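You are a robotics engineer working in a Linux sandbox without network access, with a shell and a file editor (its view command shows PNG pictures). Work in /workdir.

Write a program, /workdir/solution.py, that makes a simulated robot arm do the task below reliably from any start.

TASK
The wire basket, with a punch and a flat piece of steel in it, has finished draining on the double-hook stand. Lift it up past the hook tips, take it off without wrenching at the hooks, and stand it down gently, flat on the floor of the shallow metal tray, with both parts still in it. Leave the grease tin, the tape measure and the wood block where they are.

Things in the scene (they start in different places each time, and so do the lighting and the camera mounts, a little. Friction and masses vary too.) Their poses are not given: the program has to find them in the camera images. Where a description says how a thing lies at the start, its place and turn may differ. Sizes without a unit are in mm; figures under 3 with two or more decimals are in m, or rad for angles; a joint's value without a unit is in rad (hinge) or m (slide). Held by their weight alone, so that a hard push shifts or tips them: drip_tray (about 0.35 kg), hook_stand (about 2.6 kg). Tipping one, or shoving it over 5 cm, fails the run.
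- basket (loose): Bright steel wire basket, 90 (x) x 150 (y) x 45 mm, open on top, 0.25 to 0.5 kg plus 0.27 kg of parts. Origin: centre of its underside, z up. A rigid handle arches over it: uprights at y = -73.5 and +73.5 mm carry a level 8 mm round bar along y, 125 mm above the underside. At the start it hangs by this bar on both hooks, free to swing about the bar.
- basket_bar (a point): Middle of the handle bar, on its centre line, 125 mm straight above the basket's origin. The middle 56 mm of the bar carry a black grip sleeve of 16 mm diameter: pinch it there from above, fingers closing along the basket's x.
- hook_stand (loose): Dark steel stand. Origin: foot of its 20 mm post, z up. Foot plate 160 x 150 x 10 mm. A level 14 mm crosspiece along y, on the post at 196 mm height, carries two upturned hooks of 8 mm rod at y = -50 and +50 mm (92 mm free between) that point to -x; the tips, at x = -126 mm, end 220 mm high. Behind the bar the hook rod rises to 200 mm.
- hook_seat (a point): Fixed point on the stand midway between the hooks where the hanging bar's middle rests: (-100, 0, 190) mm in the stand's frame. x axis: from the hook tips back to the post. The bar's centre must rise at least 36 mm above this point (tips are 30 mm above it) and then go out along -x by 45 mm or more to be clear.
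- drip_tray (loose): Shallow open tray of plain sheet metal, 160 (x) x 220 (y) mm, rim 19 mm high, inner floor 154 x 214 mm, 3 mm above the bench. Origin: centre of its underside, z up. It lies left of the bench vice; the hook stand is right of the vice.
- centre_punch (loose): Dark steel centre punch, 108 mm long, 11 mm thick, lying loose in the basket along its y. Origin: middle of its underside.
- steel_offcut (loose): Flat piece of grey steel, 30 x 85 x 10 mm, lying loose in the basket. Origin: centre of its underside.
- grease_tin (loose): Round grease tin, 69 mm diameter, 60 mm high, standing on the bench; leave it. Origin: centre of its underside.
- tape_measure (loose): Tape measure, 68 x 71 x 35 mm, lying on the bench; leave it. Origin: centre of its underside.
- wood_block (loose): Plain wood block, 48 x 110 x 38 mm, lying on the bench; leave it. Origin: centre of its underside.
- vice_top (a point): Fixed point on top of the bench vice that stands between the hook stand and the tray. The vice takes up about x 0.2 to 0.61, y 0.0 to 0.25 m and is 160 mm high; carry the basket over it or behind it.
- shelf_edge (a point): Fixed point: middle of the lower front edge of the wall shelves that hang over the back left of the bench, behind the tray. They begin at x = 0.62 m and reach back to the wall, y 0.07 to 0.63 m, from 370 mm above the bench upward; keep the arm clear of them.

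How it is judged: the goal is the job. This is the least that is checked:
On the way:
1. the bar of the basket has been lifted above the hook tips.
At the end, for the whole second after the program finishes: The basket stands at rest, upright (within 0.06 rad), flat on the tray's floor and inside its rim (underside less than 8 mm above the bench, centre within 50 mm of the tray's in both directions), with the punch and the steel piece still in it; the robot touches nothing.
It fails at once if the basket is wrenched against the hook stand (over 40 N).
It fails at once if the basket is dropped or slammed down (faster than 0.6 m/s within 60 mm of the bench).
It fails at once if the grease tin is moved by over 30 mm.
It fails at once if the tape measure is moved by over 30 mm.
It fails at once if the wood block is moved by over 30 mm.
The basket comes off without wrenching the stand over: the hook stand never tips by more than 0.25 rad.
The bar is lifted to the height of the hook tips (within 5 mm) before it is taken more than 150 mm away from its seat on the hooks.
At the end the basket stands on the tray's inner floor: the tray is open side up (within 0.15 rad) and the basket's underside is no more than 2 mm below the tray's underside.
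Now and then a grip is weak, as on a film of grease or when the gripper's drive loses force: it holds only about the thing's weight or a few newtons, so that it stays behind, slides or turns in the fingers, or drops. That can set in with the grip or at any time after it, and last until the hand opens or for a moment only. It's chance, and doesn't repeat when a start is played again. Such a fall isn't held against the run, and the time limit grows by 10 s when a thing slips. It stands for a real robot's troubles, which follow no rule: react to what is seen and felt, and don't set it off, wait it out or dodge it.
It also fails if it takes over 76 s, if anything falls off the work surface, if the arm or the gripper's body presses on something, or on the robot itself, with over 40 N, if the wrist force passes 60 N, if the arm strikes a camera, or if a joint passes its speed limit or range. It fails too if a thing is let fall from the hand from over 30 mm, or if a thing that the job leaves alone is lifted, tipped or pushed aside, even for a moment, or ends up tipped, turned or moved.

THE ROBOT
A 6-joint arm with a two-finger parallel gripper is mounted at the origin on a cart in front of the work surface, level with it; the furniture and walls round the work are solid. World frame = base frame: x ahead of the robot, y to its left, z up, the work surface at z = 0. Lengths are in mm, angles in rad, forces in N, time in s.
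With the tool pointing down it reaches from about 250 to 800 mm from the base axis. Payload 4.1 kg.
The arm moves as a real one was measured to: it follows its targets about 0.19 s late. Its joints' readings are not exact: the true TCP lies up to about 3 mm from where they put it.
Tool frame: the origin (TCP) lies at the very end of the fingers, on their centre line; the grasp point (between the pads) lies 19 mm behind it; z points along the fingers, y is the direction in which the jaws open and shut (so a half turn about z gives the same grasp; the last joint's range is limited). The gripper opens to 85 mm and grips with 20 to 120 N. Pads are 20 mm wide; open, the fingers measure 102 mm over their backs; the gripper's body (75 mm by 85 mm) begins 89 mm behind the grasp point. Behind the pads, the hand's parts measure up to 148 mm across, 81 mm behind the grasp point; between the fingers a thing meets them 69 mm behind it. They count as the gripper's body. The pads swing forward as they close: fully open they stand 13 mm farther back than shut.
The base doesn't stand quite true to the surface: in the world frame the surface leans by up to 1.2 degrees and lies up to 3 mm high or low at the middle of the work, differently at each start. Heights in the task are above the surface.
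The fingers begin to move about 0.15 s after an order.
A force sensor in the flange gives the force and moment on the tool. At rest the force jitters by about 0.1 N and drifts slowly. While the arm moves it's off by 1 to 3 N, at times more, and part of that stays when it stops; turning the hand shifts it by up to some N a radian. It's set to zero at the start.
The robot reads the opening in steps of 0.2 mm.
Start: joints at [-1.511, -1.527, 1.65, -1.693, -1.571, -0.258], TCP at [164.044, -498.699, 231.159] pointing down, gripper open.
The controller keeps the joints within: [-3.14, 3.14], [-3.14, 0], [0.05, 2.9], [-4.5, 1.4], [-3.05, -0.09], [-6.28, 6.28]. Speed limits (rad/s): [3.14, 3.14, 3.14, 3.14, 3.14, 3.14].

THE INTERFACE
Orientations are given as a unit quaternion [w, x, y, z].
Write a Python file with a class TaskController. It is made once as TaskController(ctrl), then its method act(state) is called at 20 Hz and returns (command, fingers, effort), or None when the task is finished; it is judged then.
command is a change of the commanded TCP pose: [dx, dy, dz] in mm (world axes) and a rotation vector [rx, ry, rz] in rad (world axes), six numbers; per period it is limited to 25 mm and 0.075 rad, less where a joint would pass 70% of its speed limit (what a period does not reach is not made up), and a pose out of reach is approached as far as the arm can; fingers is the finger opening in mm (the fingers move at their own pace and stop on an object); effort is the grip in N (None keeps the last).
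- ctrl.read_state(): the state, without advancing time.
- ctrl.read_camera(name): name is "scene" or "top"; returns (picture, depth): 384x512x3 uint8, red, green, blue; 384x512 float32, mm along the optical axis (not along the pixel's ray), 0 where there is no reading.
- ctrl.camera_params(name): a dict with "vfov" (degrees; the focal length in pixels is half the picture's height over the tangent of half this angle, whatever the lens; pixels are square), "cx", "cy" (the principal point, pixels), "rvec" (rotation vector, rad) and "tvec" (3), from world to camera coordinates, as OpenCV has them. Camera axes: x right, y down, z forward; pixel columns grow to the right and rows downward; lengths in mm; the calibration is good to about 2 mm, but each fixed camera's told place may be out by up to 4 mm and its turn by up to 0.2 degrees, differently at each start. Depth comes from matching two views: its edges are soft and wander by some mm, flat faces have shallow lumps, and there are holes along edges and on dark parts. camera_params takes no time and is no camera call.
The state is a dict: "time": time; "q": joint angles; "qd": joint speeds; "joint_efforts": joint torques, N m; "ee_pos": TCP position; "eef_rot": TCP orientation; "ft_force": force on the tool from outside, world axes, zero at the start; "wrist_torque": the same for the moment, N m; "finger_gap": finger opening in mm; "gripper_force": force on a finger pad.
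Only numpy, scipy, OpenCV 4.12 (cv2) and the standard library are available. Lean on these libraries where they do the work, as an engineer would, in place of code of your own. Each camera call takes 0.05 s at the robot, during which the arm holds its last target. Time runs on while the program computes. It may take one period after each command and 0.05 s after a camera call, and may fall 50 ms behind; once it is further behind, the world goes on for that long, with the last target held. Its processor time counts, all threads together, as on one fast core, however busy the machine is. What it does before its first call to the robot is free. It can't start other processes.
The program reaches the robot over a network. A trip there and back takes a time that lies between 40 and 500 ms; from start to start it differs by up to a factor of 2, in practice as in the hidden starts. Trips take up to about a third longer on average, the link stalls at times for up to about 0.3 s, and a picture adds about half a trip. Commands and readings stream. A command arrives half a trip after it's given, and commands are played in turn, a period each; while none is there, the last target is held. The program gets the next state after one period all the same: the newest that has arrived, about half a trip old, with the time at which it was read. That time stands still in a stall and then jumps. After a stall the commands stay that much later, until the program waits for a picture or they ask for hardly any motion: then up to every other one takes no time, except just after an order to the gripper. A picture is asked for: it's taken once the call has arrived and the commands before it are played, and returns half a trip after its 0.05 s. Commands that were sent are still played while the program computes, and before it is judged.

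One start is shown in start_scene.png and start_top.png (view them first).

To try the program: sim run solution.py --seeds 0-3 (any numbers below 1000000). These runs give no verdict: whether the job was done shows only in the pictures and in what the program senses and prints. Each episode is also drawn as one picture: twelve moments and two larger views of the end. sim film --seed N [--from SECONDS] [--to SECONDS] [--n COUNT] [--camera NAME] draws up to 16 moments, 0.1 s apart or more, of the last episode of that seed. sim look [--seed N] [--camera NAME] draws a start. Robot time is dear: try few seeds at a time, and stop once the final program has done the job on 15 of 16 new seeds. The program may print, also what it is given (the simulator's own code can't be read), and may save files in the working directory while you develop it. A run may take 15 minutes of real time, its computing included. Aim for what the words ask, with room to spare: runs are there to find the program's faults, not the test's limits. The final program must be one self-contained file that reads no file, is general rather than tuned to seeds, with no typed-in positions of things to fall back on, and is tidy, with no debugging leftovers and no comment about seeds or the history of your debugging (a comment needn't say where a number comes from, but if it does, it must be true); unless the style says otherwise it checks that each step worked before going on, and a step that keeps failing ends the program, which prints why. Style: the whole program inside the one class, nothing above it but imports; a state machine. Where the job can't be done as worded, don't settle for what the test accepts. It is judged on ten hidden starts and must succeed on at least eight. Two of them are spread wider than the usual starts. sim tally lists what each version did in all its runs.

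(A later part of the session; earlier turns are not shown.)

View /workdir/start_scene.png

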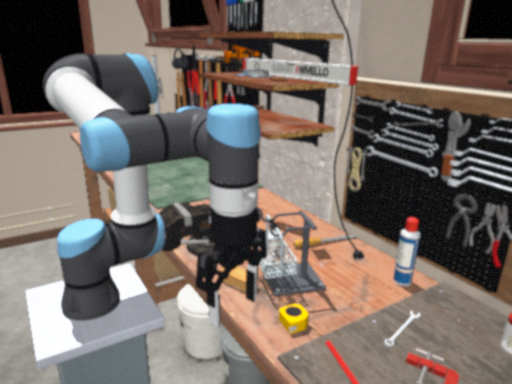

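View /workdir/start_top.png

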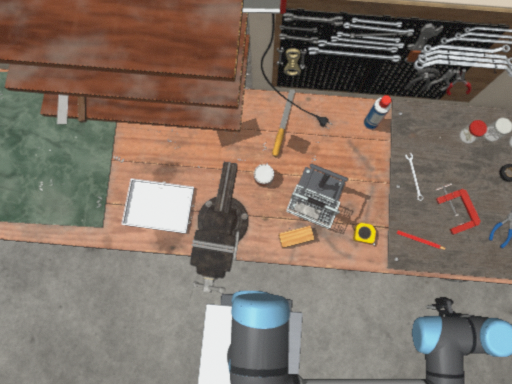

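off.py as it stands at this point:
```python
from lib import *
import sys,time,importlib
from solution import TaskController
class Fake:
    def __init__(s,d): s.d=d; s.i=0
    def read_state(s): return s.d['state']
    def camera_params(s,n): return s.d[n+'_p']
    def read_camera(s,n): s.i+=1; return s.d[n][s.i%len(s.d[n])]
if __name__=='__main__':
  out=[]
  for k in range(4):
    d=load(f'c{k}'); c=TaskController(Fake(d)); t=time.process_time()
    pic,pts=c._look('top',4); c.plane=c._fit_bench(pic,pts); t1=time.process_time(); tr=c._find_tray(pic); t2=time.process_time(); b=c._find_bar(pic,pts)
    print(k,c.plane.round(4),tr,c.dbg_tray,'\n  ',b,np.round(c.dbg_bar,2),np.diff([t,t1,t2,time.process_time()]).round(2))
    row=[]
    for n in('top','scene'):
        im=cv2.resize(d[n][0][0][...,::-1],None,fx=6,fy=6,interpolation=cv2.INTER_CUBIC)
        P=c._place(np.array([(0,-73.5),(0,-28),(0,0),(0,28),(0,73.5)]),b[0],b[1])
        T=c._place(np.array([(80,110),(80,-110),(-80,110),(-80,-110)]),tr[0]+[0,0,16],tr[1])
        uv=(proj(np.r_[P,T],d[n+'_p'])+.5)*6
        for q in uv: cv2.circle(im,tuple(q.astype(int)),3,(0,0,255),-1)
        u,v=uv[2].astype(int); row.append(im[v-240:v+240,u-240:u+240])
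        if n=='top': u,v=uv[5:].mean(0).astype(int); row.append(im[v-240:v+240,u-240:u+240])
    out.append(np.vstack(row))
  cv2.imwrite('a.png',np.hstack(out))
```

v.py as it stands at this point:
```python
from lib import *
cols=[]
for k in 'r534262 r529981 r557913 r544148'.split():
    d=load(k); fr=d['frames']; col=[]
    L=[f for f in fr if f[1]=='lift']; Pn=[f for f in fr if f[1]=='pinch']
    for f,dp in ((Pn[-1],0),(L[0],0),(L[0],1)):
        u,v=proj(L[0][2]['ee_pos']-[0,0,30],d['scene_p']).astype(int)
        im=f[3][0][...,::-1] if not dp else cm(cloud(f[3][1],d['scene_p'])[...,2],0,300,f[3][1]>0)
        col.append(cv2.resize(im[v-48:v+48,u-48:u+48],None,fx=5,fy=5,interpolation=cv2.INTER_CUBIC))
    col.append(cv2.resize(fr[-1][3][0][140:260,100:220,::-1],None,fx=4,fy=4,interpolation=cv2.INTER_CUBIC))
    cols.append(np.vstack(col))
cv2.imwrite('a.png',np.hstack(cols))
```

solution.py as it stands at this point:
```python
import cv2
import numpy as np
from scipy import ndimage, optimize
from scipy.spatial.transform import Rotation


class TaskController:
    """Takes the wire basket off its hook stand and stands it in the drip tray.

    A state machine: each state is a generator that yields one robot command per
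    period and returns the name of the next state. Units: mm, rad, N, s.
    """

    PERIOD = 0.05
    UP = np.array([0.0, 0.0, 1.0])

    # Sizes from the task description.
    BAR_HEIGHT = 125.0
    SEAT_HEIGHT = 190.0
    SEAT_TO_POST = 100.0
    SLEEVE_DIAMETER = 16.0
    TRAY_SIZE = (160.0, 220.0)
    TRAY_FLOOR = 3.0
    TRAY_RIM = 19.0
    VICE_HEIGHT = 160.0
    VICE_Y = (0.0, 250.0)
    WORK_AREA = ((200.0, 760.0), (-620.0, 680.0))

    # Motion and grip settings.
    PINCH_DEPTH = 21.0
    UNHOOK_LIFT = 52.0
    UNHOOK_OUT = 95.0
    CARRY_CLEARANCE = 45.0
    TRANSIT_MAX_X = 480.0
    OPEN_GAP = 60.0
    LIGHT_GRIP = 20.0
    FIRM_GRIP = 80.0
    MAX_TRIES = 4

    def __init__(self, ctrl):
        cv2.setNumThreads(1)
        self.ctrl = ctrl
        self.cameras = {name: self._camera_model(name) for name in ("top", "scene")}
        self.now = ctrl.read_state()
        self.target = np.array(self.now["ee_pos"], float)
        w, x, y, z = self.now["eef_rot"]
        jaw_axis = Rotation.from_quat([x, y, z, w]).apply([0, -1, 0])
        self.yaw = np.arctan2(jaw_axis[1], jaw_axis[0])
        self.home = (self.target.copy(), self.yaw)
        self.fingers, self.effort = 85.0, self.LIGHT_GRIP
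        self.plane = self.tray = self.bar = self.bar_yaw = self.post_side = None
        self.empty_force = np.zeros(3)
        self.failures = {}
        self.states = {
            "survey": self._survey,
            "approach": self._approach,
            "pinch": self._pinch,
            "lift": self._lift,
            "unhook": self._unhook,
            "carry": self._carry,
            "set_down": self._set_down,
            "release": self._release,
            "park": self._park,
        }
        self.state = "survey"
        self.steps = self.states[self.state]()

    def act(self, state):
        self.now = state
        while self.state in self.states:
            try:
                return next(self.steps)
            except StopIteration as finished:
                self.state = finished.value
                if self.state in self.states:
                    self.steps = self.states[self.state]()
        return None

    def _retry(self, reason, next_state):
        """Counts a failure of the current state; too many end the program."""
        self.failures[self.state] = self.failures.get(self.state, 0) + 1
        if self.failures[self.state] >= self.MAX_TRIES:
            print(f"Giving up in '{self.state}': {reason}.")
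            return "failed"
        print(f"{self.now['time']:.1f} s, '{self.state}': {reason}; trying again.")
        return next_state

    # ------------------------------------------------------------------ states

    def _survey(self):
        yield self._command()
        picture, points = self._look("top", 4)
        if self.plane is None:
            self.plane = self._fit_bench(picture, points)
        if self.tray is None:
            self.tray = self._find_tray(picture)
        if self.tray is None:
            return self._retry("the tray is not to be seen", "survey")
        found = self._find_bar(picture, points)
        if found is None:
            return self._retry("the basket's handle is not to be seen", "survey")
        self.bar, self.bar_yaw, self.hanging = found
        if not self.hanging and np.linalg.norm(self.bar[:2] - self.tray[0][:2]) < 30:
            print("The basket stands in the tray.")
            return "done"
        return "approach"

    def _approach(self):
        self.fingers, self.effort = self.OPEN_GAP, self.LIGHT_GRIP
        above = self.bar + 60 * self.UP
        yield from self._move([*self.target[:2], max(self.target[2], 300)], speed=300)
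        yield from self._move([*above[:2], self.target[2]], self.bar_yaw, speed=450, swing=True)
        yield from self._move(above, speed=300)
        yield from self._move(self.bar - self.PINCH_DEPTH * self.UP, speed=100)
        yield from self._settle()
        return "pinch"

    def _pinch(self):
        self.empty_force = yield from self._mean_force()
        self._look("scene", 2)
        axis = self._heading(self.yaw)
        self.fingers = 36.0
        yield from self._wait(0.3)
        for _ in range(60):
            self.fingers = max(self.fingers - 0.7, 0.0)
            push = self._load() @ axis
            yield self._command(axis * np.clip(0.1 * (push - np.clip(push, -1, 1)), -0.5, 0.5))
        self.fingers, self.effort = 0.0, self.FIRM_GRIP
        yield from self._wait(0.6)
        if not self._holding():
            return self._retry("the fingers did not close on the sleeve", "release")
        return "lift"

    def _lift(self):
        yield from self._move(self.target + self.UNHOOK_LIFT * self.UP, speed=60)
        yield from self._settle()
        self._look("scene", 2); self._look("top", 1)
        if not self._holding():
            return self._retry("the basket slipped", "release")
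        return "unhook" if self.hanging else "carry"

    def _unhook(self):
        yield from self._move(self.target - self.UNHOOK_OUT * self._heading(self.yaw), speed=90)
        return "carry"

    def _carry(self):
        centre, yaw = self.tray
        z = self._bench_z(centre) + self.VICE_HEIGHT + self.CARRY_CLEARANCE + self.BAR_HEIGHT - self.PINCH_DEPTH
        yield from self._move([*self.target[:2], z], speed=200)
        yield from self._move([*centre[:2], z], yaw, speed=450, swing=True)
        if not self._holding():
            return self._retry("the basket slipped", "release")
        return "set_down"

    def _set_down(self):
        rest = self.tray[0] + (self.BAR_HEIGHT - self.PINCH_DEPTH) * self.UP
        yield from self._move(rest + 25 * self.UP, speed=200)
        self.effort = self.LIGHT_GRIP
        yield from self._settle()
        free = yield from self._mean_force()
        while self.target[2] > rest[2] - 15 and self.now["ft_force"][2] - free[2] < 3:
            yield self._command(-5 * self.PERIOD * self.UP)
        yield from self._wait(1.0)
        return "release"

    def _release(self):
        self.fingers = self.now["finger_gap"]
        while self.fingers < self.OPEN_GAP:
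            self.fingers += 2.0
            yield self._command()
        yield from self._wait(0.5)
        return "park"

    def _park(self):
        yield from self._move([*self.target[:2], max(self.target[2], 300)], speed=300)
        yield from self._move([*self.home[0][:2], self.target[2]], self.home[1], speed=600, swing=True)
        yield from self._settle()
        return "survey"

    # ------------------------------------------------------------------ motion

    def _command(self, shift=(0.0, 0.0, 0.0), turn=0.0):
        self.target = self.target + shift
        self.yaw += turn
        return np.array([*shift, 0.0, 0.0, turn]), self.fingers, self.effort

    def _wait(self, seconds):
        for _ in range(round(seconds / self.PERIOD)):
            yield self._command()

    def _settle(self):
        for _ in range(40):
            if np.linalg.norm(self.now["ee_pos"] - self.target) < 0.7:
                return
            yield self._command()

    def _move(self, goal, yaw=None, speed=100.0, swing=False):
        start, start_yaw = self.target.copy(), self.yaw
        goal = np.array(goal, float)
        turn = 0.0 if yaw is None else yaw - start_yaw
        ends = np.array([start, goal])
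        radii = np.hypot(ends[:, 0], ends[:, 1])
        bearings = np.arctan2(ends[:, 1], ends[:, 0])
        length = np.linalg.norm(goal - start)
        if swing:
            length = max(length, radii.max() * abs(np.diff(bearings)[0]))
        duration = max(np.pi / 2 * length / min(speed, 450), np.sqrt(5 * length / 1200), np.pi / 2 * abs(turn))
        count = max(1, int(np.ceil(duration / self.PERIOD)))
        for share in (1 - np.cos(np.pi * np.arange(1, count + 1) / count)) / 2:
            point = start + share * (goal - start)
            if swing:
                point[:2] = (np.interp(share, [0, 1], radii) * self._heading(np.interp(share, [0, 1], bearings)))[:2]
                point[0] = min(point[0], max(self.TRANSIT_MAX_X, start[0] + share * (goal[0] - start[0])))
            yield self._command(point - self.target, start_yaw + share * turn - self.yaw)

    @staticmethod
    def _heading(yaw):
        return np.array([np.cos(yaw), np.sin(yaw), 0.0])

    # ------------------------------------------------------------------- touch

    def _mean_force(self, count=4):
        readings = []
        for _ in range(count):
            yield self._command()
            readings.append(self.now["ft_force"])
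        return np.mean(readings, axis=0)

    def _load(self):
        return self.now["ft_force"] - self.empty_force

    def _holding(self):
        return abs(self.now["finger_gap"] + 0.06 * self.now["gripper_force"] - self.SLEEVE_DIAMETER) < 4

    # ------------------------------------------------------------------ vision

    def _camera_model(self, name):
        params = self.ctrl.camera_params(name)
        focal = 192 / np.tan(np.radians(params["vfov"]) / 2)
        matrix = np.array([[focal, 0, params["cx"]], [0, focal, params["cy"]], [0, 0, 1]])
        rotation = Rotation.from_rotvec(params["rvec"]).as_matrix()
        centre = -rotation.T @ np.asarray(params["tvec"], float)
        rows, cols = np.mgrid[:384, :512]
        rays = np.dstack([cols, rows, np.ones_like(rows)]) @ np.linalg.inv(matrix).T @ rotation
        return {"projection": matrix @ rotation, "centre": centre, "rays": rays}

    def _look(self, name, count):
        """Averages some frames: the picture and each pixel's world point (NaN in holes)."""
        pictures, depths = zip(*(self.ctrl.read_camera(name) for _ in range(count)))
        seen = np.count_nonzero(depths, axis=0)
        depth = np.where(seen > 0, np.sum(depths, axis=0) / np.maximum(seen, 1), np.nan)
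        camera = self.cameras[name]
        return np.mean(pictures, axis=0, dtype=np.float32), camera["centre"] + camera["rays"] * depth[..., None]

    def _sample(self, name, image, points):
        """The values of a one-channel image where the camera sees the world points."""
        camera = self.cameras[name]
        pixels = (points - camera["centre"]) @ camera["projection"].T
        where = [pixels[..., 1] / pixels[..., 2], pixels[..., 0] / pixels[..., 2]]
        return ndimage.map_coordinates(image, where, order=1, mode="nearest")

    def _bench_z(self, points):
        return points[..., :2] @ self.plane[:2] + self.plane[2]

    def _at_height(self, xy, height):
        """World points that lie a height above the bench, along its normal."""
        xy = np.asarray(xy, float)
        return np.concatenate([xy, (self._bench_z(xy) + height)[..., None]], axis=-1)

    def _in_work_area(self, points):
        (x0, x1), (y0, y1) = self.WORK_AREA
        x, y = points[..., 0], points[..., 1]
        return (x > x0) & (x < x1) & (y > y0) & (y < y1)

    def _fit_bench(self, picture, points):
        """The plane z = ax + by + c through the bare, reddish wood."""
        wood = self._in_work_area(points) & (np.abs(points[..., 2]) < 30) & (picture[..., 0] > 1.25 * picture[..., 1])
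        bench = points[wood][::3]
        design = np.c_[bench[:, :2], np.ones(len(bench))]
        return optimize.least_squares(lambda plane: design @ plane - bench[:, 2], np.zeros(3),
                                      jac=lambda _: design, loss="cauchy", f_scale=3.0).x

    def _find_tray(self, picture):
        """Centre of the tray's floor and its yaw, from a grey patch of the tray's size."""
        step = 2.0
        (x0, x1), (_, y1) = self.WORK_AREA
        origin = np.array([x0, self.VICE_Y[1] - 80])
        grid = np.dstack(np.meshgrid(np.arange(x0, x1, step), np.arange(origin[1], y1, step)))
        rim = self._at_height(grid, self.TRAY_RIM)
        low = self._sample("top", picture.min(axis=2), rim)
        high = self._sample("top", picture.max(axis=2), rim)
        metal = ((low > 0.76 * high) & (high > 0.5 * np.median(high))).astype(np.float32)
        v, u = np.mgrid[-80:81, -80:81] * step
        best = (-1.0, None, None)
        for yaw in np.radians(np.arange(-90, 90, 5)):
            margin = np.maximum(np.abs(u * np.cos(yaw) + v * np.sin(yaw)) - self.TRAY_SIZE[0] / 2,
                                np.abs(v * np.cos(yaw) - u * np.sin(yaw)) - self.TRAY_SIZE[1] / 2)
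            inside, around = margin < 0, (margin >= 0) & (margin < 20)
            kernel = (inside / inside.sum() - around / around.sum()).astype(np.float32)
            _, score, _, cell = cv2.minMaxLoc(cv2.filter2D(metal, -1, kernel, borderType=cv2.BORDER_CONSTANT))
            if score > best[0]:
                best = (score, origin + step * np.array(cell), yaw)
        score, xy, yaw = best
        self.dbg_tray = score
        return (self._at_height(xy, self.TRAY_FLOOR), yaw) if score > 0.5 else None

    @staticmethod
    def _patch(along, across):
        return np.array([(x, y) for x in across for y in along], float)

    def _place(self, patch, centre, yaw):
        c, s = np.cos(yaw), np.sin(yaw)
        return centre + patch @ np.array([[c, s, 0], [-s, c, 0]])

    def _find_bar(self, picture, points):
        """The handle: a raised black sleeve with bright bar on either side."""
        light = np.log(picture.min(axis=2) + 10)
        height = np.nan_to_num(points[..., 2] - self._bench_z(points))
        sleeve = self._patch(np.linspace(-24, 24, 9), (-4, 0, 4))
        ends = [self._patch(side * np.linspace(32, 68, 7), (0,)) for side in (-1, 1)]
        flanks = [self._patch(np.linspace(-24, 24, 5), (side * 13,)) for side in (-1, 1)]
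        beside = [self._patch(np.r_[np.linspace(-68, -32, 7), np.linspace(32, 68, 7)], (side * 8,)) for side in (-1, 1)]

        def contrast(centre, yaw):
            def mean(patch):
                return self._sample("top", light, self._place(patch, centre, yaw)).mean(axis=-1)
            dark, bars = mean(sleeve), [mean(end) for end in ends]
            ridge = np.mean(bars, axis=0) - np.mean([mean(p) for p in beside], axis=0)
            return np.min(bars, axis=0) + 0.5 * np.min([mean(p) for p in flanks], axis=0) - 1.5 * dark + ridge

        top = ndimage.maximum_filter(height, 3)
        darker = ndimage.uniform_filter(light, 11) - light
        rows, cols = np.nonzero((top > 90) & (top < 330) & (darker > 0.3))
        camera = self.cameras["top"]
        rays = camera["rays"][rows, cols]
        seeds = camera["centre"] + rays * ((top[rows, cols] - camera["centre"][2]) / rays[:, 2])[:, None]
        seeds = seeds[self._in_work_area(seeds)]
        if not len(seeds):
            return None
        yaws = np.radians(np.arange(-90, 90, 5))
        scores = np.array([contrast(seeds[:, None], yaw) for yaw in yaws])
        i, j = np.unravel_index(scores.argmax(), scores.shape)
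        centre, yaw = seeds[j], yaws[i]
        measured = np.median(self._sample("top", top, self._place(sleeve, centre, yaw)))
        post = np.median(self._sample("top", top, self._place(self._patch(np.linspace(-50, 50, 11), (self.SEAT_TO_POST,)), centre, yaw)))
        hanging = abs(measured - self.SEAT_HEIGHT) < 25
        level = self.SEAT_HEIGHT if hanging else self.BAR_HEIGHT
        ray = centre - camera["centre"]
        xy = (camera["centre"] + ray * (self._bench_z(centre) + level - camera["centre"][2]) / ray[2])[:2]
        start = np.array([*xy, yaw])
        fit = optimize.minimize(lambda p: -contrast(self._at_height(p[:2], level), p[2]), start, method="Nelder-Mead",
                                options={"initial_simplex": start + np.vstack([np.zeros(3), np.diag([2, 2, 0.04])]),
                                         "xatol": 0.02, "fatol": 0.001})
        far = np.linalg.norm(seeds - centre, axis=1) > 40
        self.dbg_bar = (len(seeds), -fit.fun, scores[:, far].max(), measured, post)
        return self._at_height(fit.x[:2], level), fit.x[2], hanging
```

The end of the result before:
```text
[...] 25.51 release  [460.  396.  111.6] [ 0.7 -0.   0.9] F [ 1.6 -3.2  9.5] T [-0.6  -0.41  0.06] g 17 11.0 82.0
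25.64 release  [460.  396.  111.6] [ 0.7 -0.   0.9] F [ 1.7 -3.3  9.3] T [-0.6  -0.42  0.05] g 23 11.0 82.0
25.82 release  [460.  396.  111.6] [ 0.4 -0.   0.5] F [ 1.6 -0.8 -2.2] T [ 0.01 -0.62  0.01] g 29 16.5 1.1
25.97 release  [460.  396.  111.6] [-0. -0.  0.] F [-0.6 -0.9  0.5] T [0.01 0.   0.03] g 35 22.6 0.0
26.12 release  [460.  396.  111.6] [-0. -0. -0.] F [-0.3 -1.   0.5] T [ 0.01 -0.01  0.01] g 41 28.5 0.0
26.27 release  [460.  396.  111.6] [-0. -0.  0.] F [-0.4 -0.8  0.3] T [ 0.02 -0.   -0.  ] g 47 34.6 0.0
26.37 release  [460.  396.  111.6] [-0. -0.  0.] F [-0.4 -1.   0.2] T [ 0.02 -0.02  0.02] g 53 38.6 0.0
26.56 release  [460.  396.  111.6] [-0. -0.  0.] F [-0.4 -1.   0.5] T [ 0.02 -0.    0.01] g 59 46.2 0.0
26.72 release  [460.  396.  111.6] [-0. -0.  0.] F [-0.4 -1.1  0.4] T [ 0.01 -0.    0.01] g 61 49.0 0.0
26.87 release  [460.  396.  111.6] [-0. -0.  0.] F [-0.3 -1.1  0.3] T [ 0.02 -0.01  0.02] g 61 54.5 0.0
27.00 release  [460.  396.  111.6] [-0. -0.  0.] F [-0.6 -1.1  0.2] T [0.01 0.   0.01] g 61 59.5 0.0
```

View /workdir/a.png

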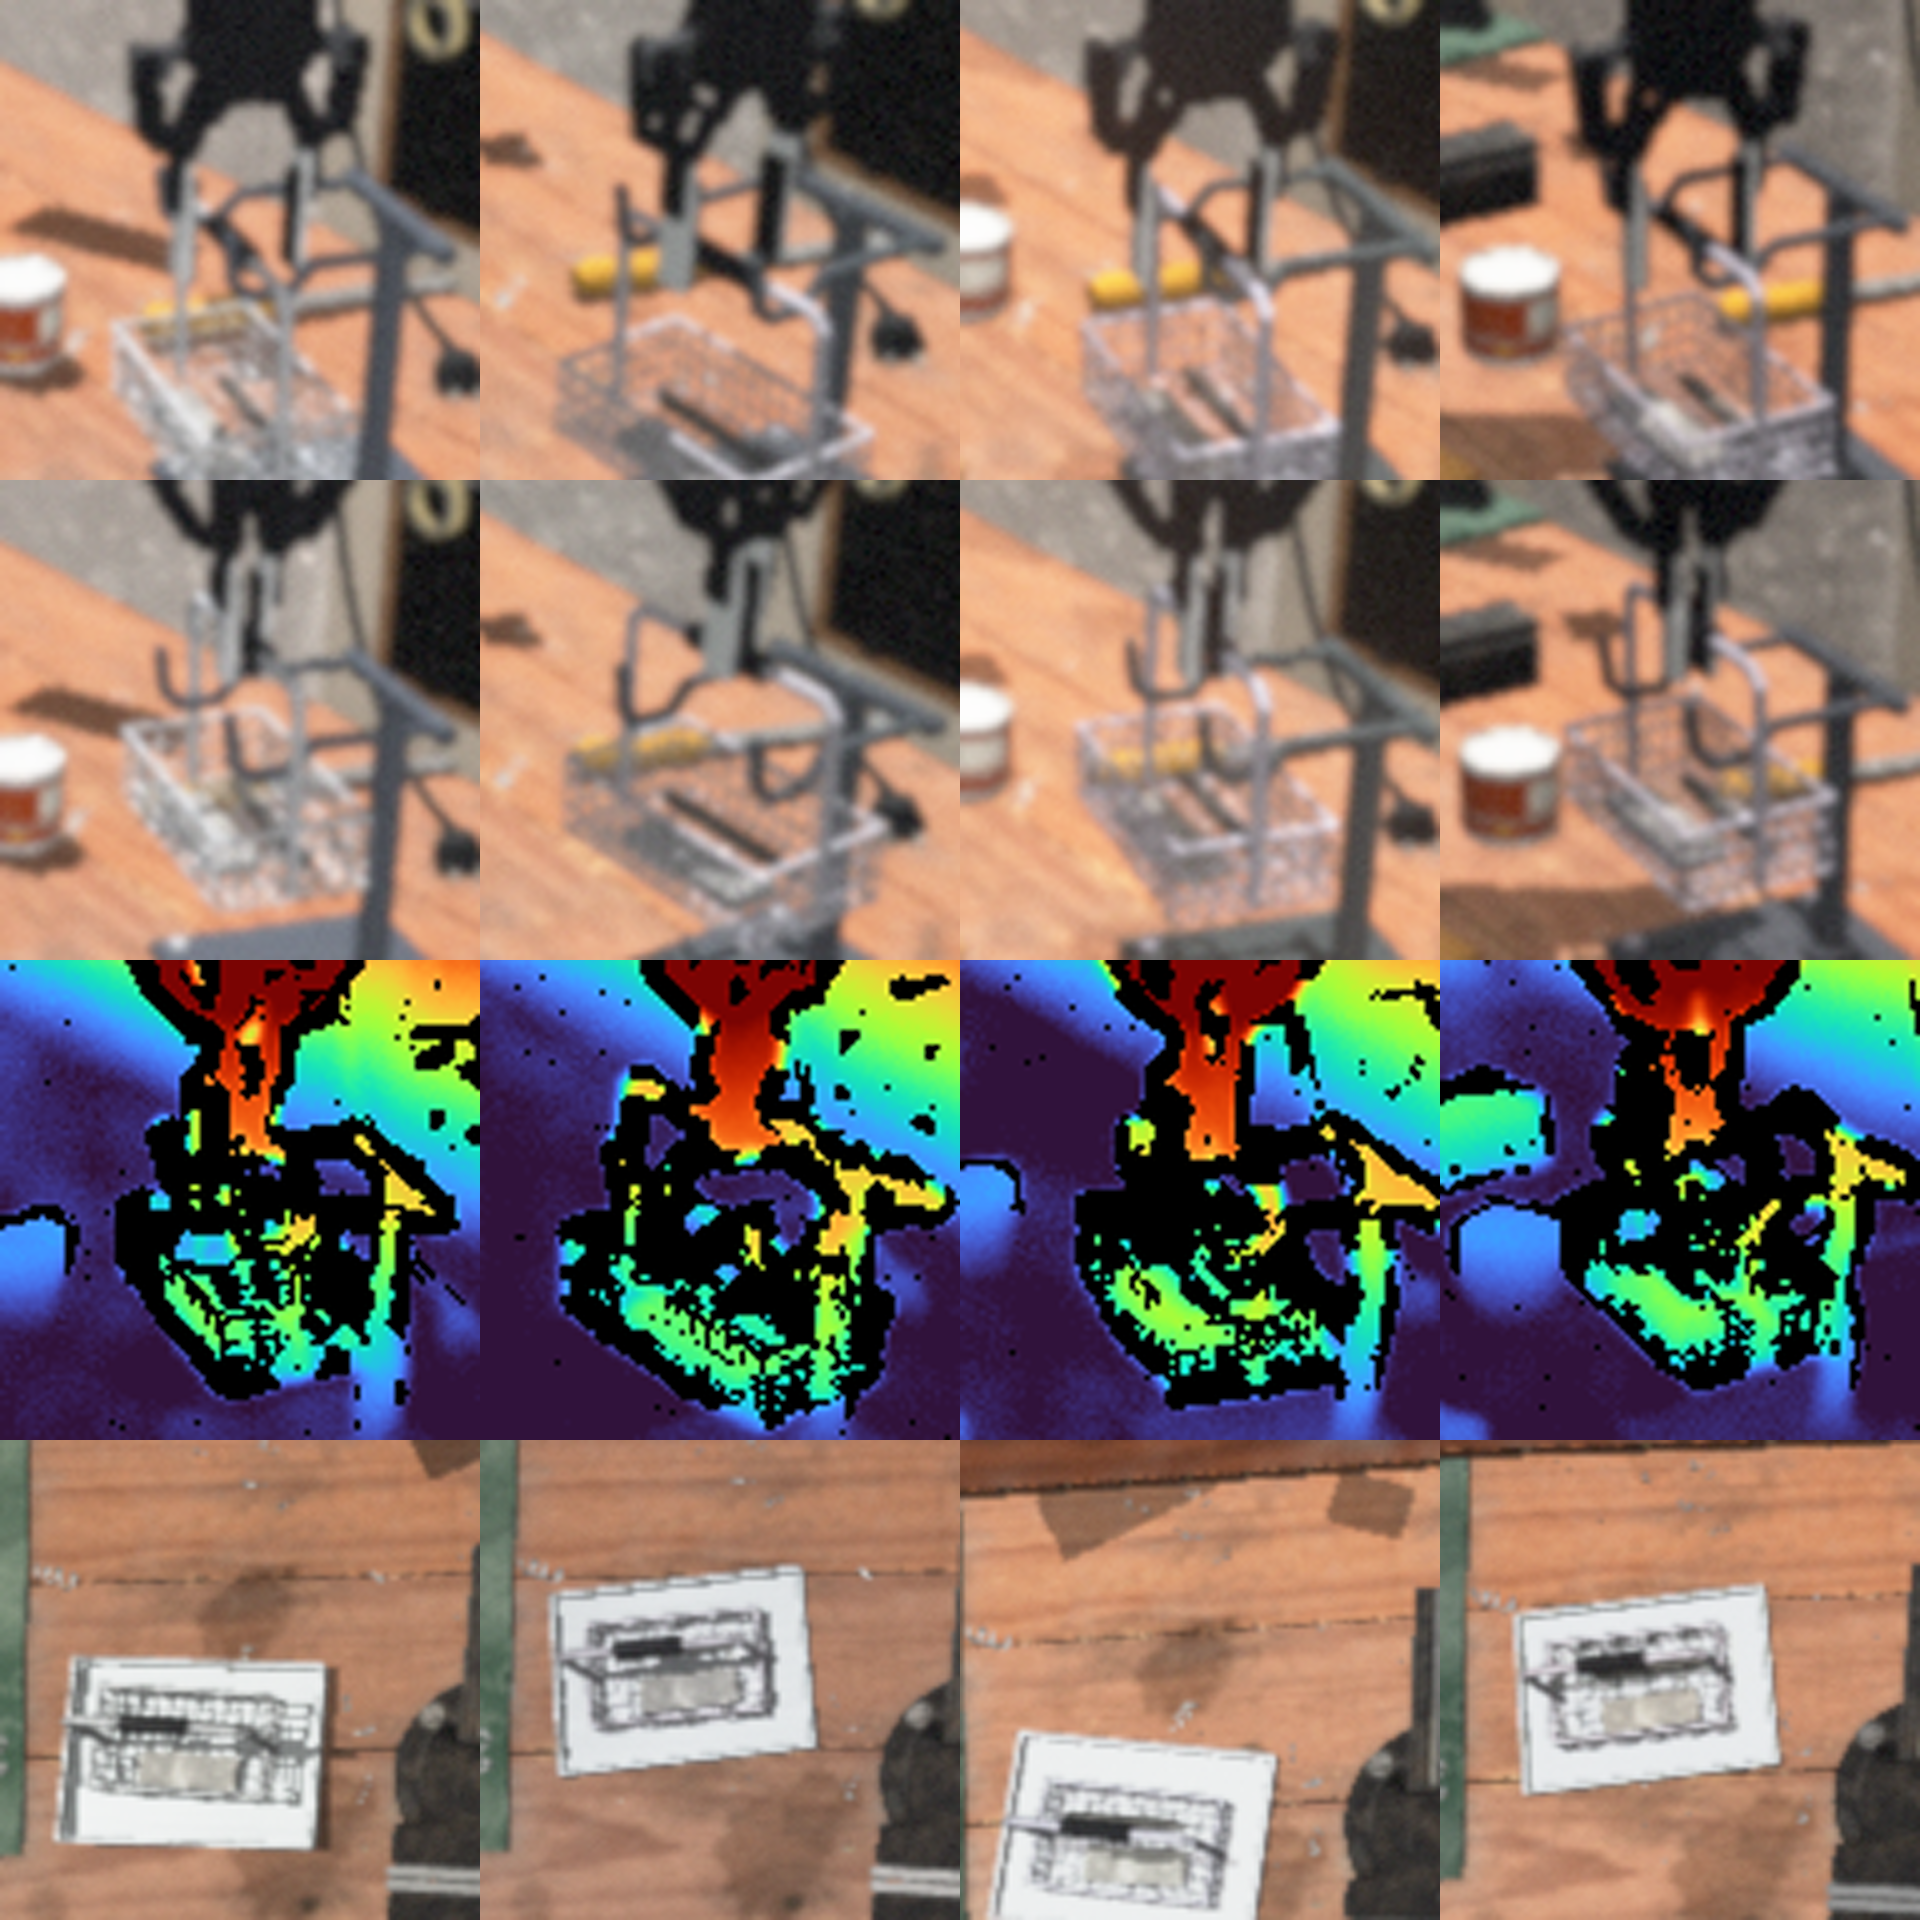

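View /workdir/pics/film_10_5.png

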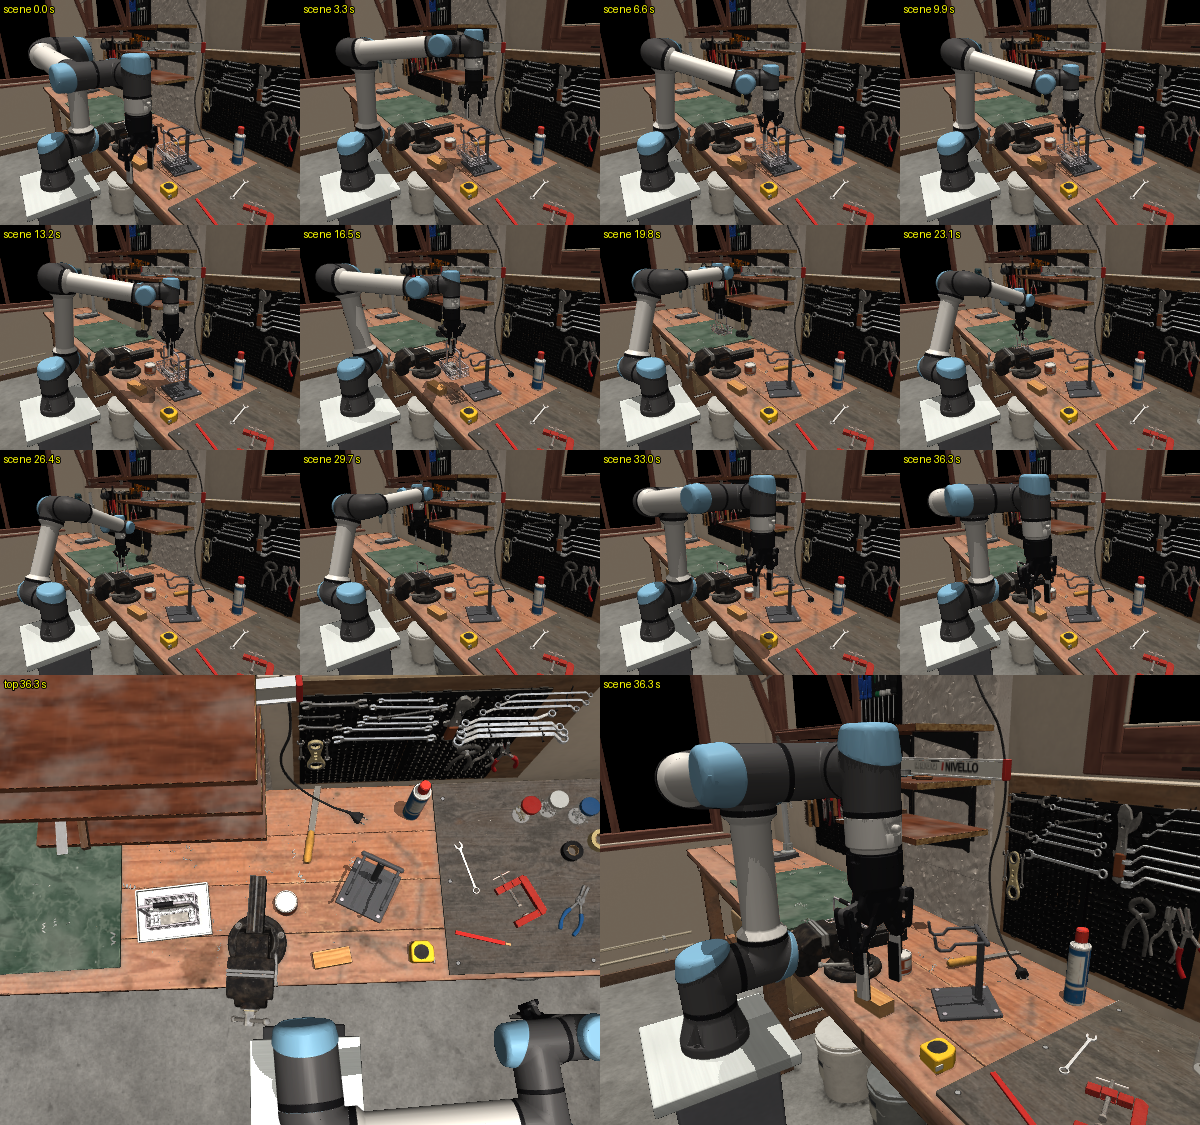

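```bash
cd /workdir; cat > v.py <<'E'
from off import *
from scipy import ndimage
for k in 'r534262 r529981 r557913 r544148'.split():
    d=load(k); fr=d['frames']; d['state']=d['log'][0][1]
    c=TaskController(Fake(d))
    L=[f for f in fr if f[1]=='lift' and f[0]=='scene']; Pn=[f for f in fr if f[1]=='pinch'][-2:]
    yaw=[l for l in d['log'] if l[0]=='lift'][0][3]
    bar=Pn[0][2]['ee_pos']+[0,0,21]
    x,y,z=np.meshgrid(np.arange(-48,49,6),np.arange(-78,79,6),np.arange(-125,-74,5))
    P=c._place(np.c_[x.ravel(),y.ravel()],bar,yaw)+z.ravel()[:,None]*c.UP
    def f(im,mode):
        im=im.astype(np.float32)
        g={0:im.min(2),1:im.mean(2),2:im[...,0]-im[...,2]}[mode]
        return cv2.GaussianBlur(g,(0,0),.7)-cv2.GaussianBlur(g,(0,0),2.5)
    dz=np.arange(-10,70,1.)
    for mode in range(3):
        a=c._sample('scene',f(Pn[0][3][0],mode),P); B=c._sample('scene',f(L[0][3][0],mode),P[None]+dz[:,None,None]*c.UP)
        r=np.corrcoef(a,B)[0,1:]; i=r[25:].argmax()+25
        print(k,mode,dz[i],r[i].round(2),r[10:70:4].round(2))
    rest=d['tray'][0][2]+104; S=[l for l in d['log'] if l[0]=='set_down']
    f0=S[60][1]['ft_force'][2]
    print('contact-rest',[round(l[1]['ee_pos'][2]-rest,1) for l in S[60:] if l[1]['ft_force'][2]-f0>2][:1], d['plane'], d['bar'][:2]-d['tray'][0][:2])
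E
python3 v.py
```

```text
r534262 0 51.0 0.48 [-0.02 -0.02  0.02  0.07  0.11  0.1   0.   -0.13 -0.19 -0.16 -0.03  0.19
  0.41  0.48  0.35]
r534262 1 51.0 0.41 [ 0.15  0.13  0.09  0.03 -0.02 -0.05 -0.07 -0.11 -0.11 -0.07  0.04  0.2
  0.36  0.4   0.3 ]
r534262 2 51.0 0.48 [-0.12 -0.09 -0.07 -0.08 -0.07 -0.03  0.01  0.03  0.05  0.08  0.16  0.3
  0.44  0.47  0.37]
contact-rest [np.float64(4.9)] [ 5.69812191e-03  1.47478756e-02 -7.12505093e+00] [6.47472773 4.33773013]
r529981 0 50.0 0.76 [-0.14 -0.06  0.04  0.11  0.17  0.22  0.17 -0.03 -0.3  -0.44 -0.29  0.18
  0.67  0.71  0.26]
r529981 1 50.0 0.68 [-0.06 -0.02  0.04  0.1   0.16  0.2   0.14 -0.05 -0.28 -0.37 -0.18  0.26
  0.63  0.61  0.2 ]
r529981 2 49.0 0.44 [ 0.11  0.02 -0.04 -0.11 -0.16 -0.03  0.16  0.22  0.18  0.08  0.03  0.19
  0.42  0.37  0.14]
contact-rest [np.float64(5.4)] [ 1.99023584e-02  2.35911233e-03 -3.93835262e+00] [-1.41863074 -1.07361776]
r557913 0 49.0 0.4 [ 0.08  0.11  0.1   0.06  0.02 -0.02 -0.09 -0.18 -0.19 -0.09  0.06  0.24
  0.39  0.32 -0.01]
r557913 1 47.0 0.39 [ 0.08  0.12  0.1   0.05 -0.   -0.07 -0.15 -0.21 -0.19 -0.05  0.15  0.32
  0.38  0.23 -0.07]
r557913 2 47.0 0.39 [ 0.03 -0.   -0.02 -0.04 -0.03 -0.02 -0.02 -0.01  0.06  0.18  0.28  0.36
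  0.39  0.29  0.11]
contact-rest [np.float64(3.5)] [-1.26098298e-02 -3.73348062e-03  6.44697609e+00] [-1.72313915  3.86785413]
r544148 0 52.0 0.69 [ 0.02  0.19  0.28  0.23  0.12 -0.   -0.16 -0.33 -0.34 -0.2  -0.04  0.18
  0.52  0.69  0.48]
r544148 1 51.0 0.61 [ 0.15  0.23  0.22  0.13  0.03 -0.05 -0.16 -0.25 -0.25 -0.13  0.03  0.24
  0.5   0.61  0.42]
r544148 2 53.0 0.49 [ 0.03 -0.09 -0.13 -0.07  0.    0.07  0.11  0.1   0.04 -0.01 -0.01  0.11
  0.34  0.49  0.44]
contact-rest [np.float64(4.1)] [-4.22245995e-04  1.63910250e-02 -1.03550357e+01] [2.35234983 3.47546601]
```

```bash
cd /workdir; python3 - <<'E'
s=open('solution.py').read()
a=s.index('    @staticmethod\n    def _patch'); 
s=s[:a]+'''    @staticmethod
    def _patch(xs, ys, zs=(0.0,)):
        return np.array([(x, y, z) for x in xs for y in ys for z in zs], float)

    @staticmethod
    def _turn(yaw):
        """Matrix that takes row vectors from a frame with this yaw to the world's axes."""
        c, s = np.cos(yaw), np.sin(yaw)
        return np.array([[c, s, 0], [-s, c, 0], [0, 0, 1]])

    def _find_bar(self, picture, points):
        """Middle and yaw of the handle: a thin, raised, black sleeve with bright bar at both ends."""
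        light = np.log(picture.min(axis=2) + 10)
        height = np.nan_to_num(points[..., 2] - self._bench_z(points))
        crest = ndimage.maximum_filter(height, 3)
        along, outer = np.linspace(-24, 24, 5), np.linspace(32, 68, 5)
        sleeve = self._patch((-4, 0, 4), np.linspace(-24, 24, 7))

        def means(image, centre, yaw, *patches):
            return np.array([self._sample("top", image, centre + patch @ self._turn(yaw)).mean(axis=-1)
                             for patch in patches])

        ends = [self._patch((0,), side * outer) for side in (-1, 1)]
        flanks = [self._patch((side * 13,), along) for side in (-1, 1)]
        verges = self._patch((-8, 8), np.r_[-outer, outer])
        drops = [self._patch((side * 26,), along) for side in (-1, 1)]

        def contrast(centre, yaw):
            dark, verge, *rest = means(light, centre, yaw, sleeve, verges, *ends, *flanks)
            bars, sides = rest[:2], rest[2:]
            return (np.min(bars, axis=0) - dark + 0.5 * (np.min(sides, axis=0) - dark)
                    + np.maximum(np.mean(bars, axis=0) - verge, 0))

        def relief(centre, yaw):
            return means(crest, centre, yaw, sleeve)[0] - means(height, centre, yaw, *drops).max(axis=0)

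        rows, cols = np.nonzero((crest > 60) & (crest < 310) & (ndimage.uniform_filter(light, 11) - light > 0.2))
        camera = self.cameras["top"]
        rays = camera["rays"][rows, cols]
        spots = camera["centre"] + rays * ((crest[rows, cols] - camera["centre"][2]) / rays[:, 2])[:, None]
        spots = spots[self._in_work_area(spots) & (np.linalg.norm(spots[:, :2] - self.target[:2], axis=1) > 130)]
        if not len(spots):
            return None
        yaws = np.radians(np.arange(-90, 90, 6))
        scores = np.array([contrast(spots[:, None], yaw) * np.clip(relief(spots[:, None], yaw) / 60, 0, 1)
                           for yaw in yaws])
        i, j = np.unravel_index(scores.argmax(), scores.shape)
        centre, yaw = spots[j], yaws[i]
        far = np.linalg.norm(spots[:, :2] - centre[:2], axis=1) > 40
        measured = np.median(self._sample("top", crest, centre + sleeve @ self._turn(yaw)))
        self.dbg = np.round((len(spots), scores[i, j], scores[:, far].max(), measured, relief(centre, yaw)), 2)
        if scores[i, j] < 0.9:
            return None

        # Depth reads low on so thin a part; the two known heights are used where they fit.
        level = measured + self.THIN_DEPTH_BIAS
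        for known, tolerance in ((self.SEAT_HEIGHT, 20), (self.BAR_HEIGHT, 9)):
            if abs(level - known) < tolerance:
                level = known
        ray = centre - camera["centre"]
        xy = (camera["centre"] + ray * (self._bench_z(centre) + level - camera["centre"][2]) / ray[2])[:2]
        start = np.array([*xy, yaw])
        simplex = start + np.vstack([np.zeros(3), np.diag([2, 2, 0.04])])
        fit = optimize.minimize(lambda pose: -contrast(self._at_height(pose[:2], level), pose[2]), start,
                                method="Nelder-Mead", options={"initial_simplex": simplex, "xatol": 0.02, "fatol": 0.001})
        return self._at_height(fit.x[:2], level), fit.x[2]
'''
s=s.replace("    MAX_TRIES = 4\n","    MAX_TRIES = 4\n    THIN_DEPTH_BIAS = 12.0\n")
open('solution.py','w').write(s)
E
cat > off2.py <<'E'
from off import *
import glob,os
np.set_printoptions(suppress=True,linewidth=200,precision=2)
def surveys(k):
    d=load(k)
    if 'frames' not in d: yield d; return
    fr=[f for f in d['frames'] if f[1]=='survey' and f[0]=='top']
    for i in range(0,len(fr),4):
        yield dict(d,top=[f[3] for f in fr[i:i+4]],state=fr[i][2])
if __name__=='__main__':
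  for k in sys.argv[1:] or sorted(os.path.basename(f)[:-4] for f in glob.glob('data/*.pkl')):
    pl=None
    for d in surveys(k):
        c=TaskController(Fake(d)); pic,pts=c._look('top',4)
        if pl is None: pl=c._fit_bench(pic,pts)
        c.plane=pl; t=time.process_time(); b=c._find_bar(pic,pts)
        print(k,b and (b[0],round(float(b[1]),3)),c.dbg,round(time.process_time()-t,2))
E
python3 off2.py
```

```text
c0 (array([ 533.73, -316.04,  196.19]), 0.062) [976.     0.99   0.65 174.59  92.66] 0.71
c1 (array([ 528.61, -241.08,  189.86]), -0.352) [892.     1.88   0.57 179.19 130.05] 0.63
c2 (array([ 557.28, -193.02,  190.7 ]), 0.309) [942.     1.97   0.67 177.25 109.12] 0.67
c3 (array([ 566.32, -242.35,  182.62]), -0.285) [967.     1.9    0.71 180.37 134.06] 0.68
r519763 (array([ 557.35, -193.05,  190.5 ]), 0.308) [929.     1.97   0.61 176.13 107.74] 0.66
r519763 (array([ 557.19, -192.34,  190.51]), 0.31) [951.     1.95   0.82 176.62 109.25] 0.68
r519763 (array([ 557.29, -192.35,  190.5 ]), 0.309) [942.     1.97   0.82 174.13 109.27] 0.67
r519763 (array([ 557.35, -192.35,  190.5 ]), 0.308) [959.     1.94   0.8  174.51 108.96] 0.58
r529981 (array([ 533.57, -314.97,  195.94]), 0.056) [977.     1.03   0.67 175.5  109.21] 0.54
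r529981 (array([ 533.83, -315.51,  195.94]), 0.061) [980.     1.36   0.66 179.8  109.57] 0.62
r529981 (array([518.59, 387.06, 132.3 ]), 0.084) [895.     1.38   0.72 115.54  95.95] 0.59
r534262 (array([ 566.58, -242.47,  182.53]), -0.29) [958.     1.86   0.7  182.69 136.5 ] 0.62
r534262 (array([464.97, 398.07, 135.49]), -0.107) [895.     1.35   0.7  122.09 103.89] 0.61
r544148 (array([ 502.4 , -208.15,  176.02]), -0.157) [1024.      1.15    1.08  179.6   118.95] 0.52
r544148 (array([532.03, 385.18, 120.73]), 0.083) [955.     1.49   1.13 121.68 107.65] 0.5
r552440 (array([ 528.56, -241.23,  189.64]), -0.35) [907.     1.88   0.51 177.91 112.47] 0.51
r552440 (array([ 531.65, -243.49,  189.62]), -0.351) [938.     1.78   0.55 177.84 121.83] 0.45
r552440 (array([ 535.  , -244.28,  189.62]), -0.356) [916.     1.69   0.48 176.98 133.33] 0.41
r552440 (array([ 535.01, -244.28,  189.62]), -0.356) [915.     1.67   0.64 180.03 141.13] 0.41
r557913 (array([ 551.91, -267.81,  190.49]), -0.294) [1017.      1.91    1.16  178.25  129.25] 0.47
r557913 (array([428.39, 400.03, 124.55]), -0.193) [980.     1.88   1.1  120.49 111.47] 0.39
```

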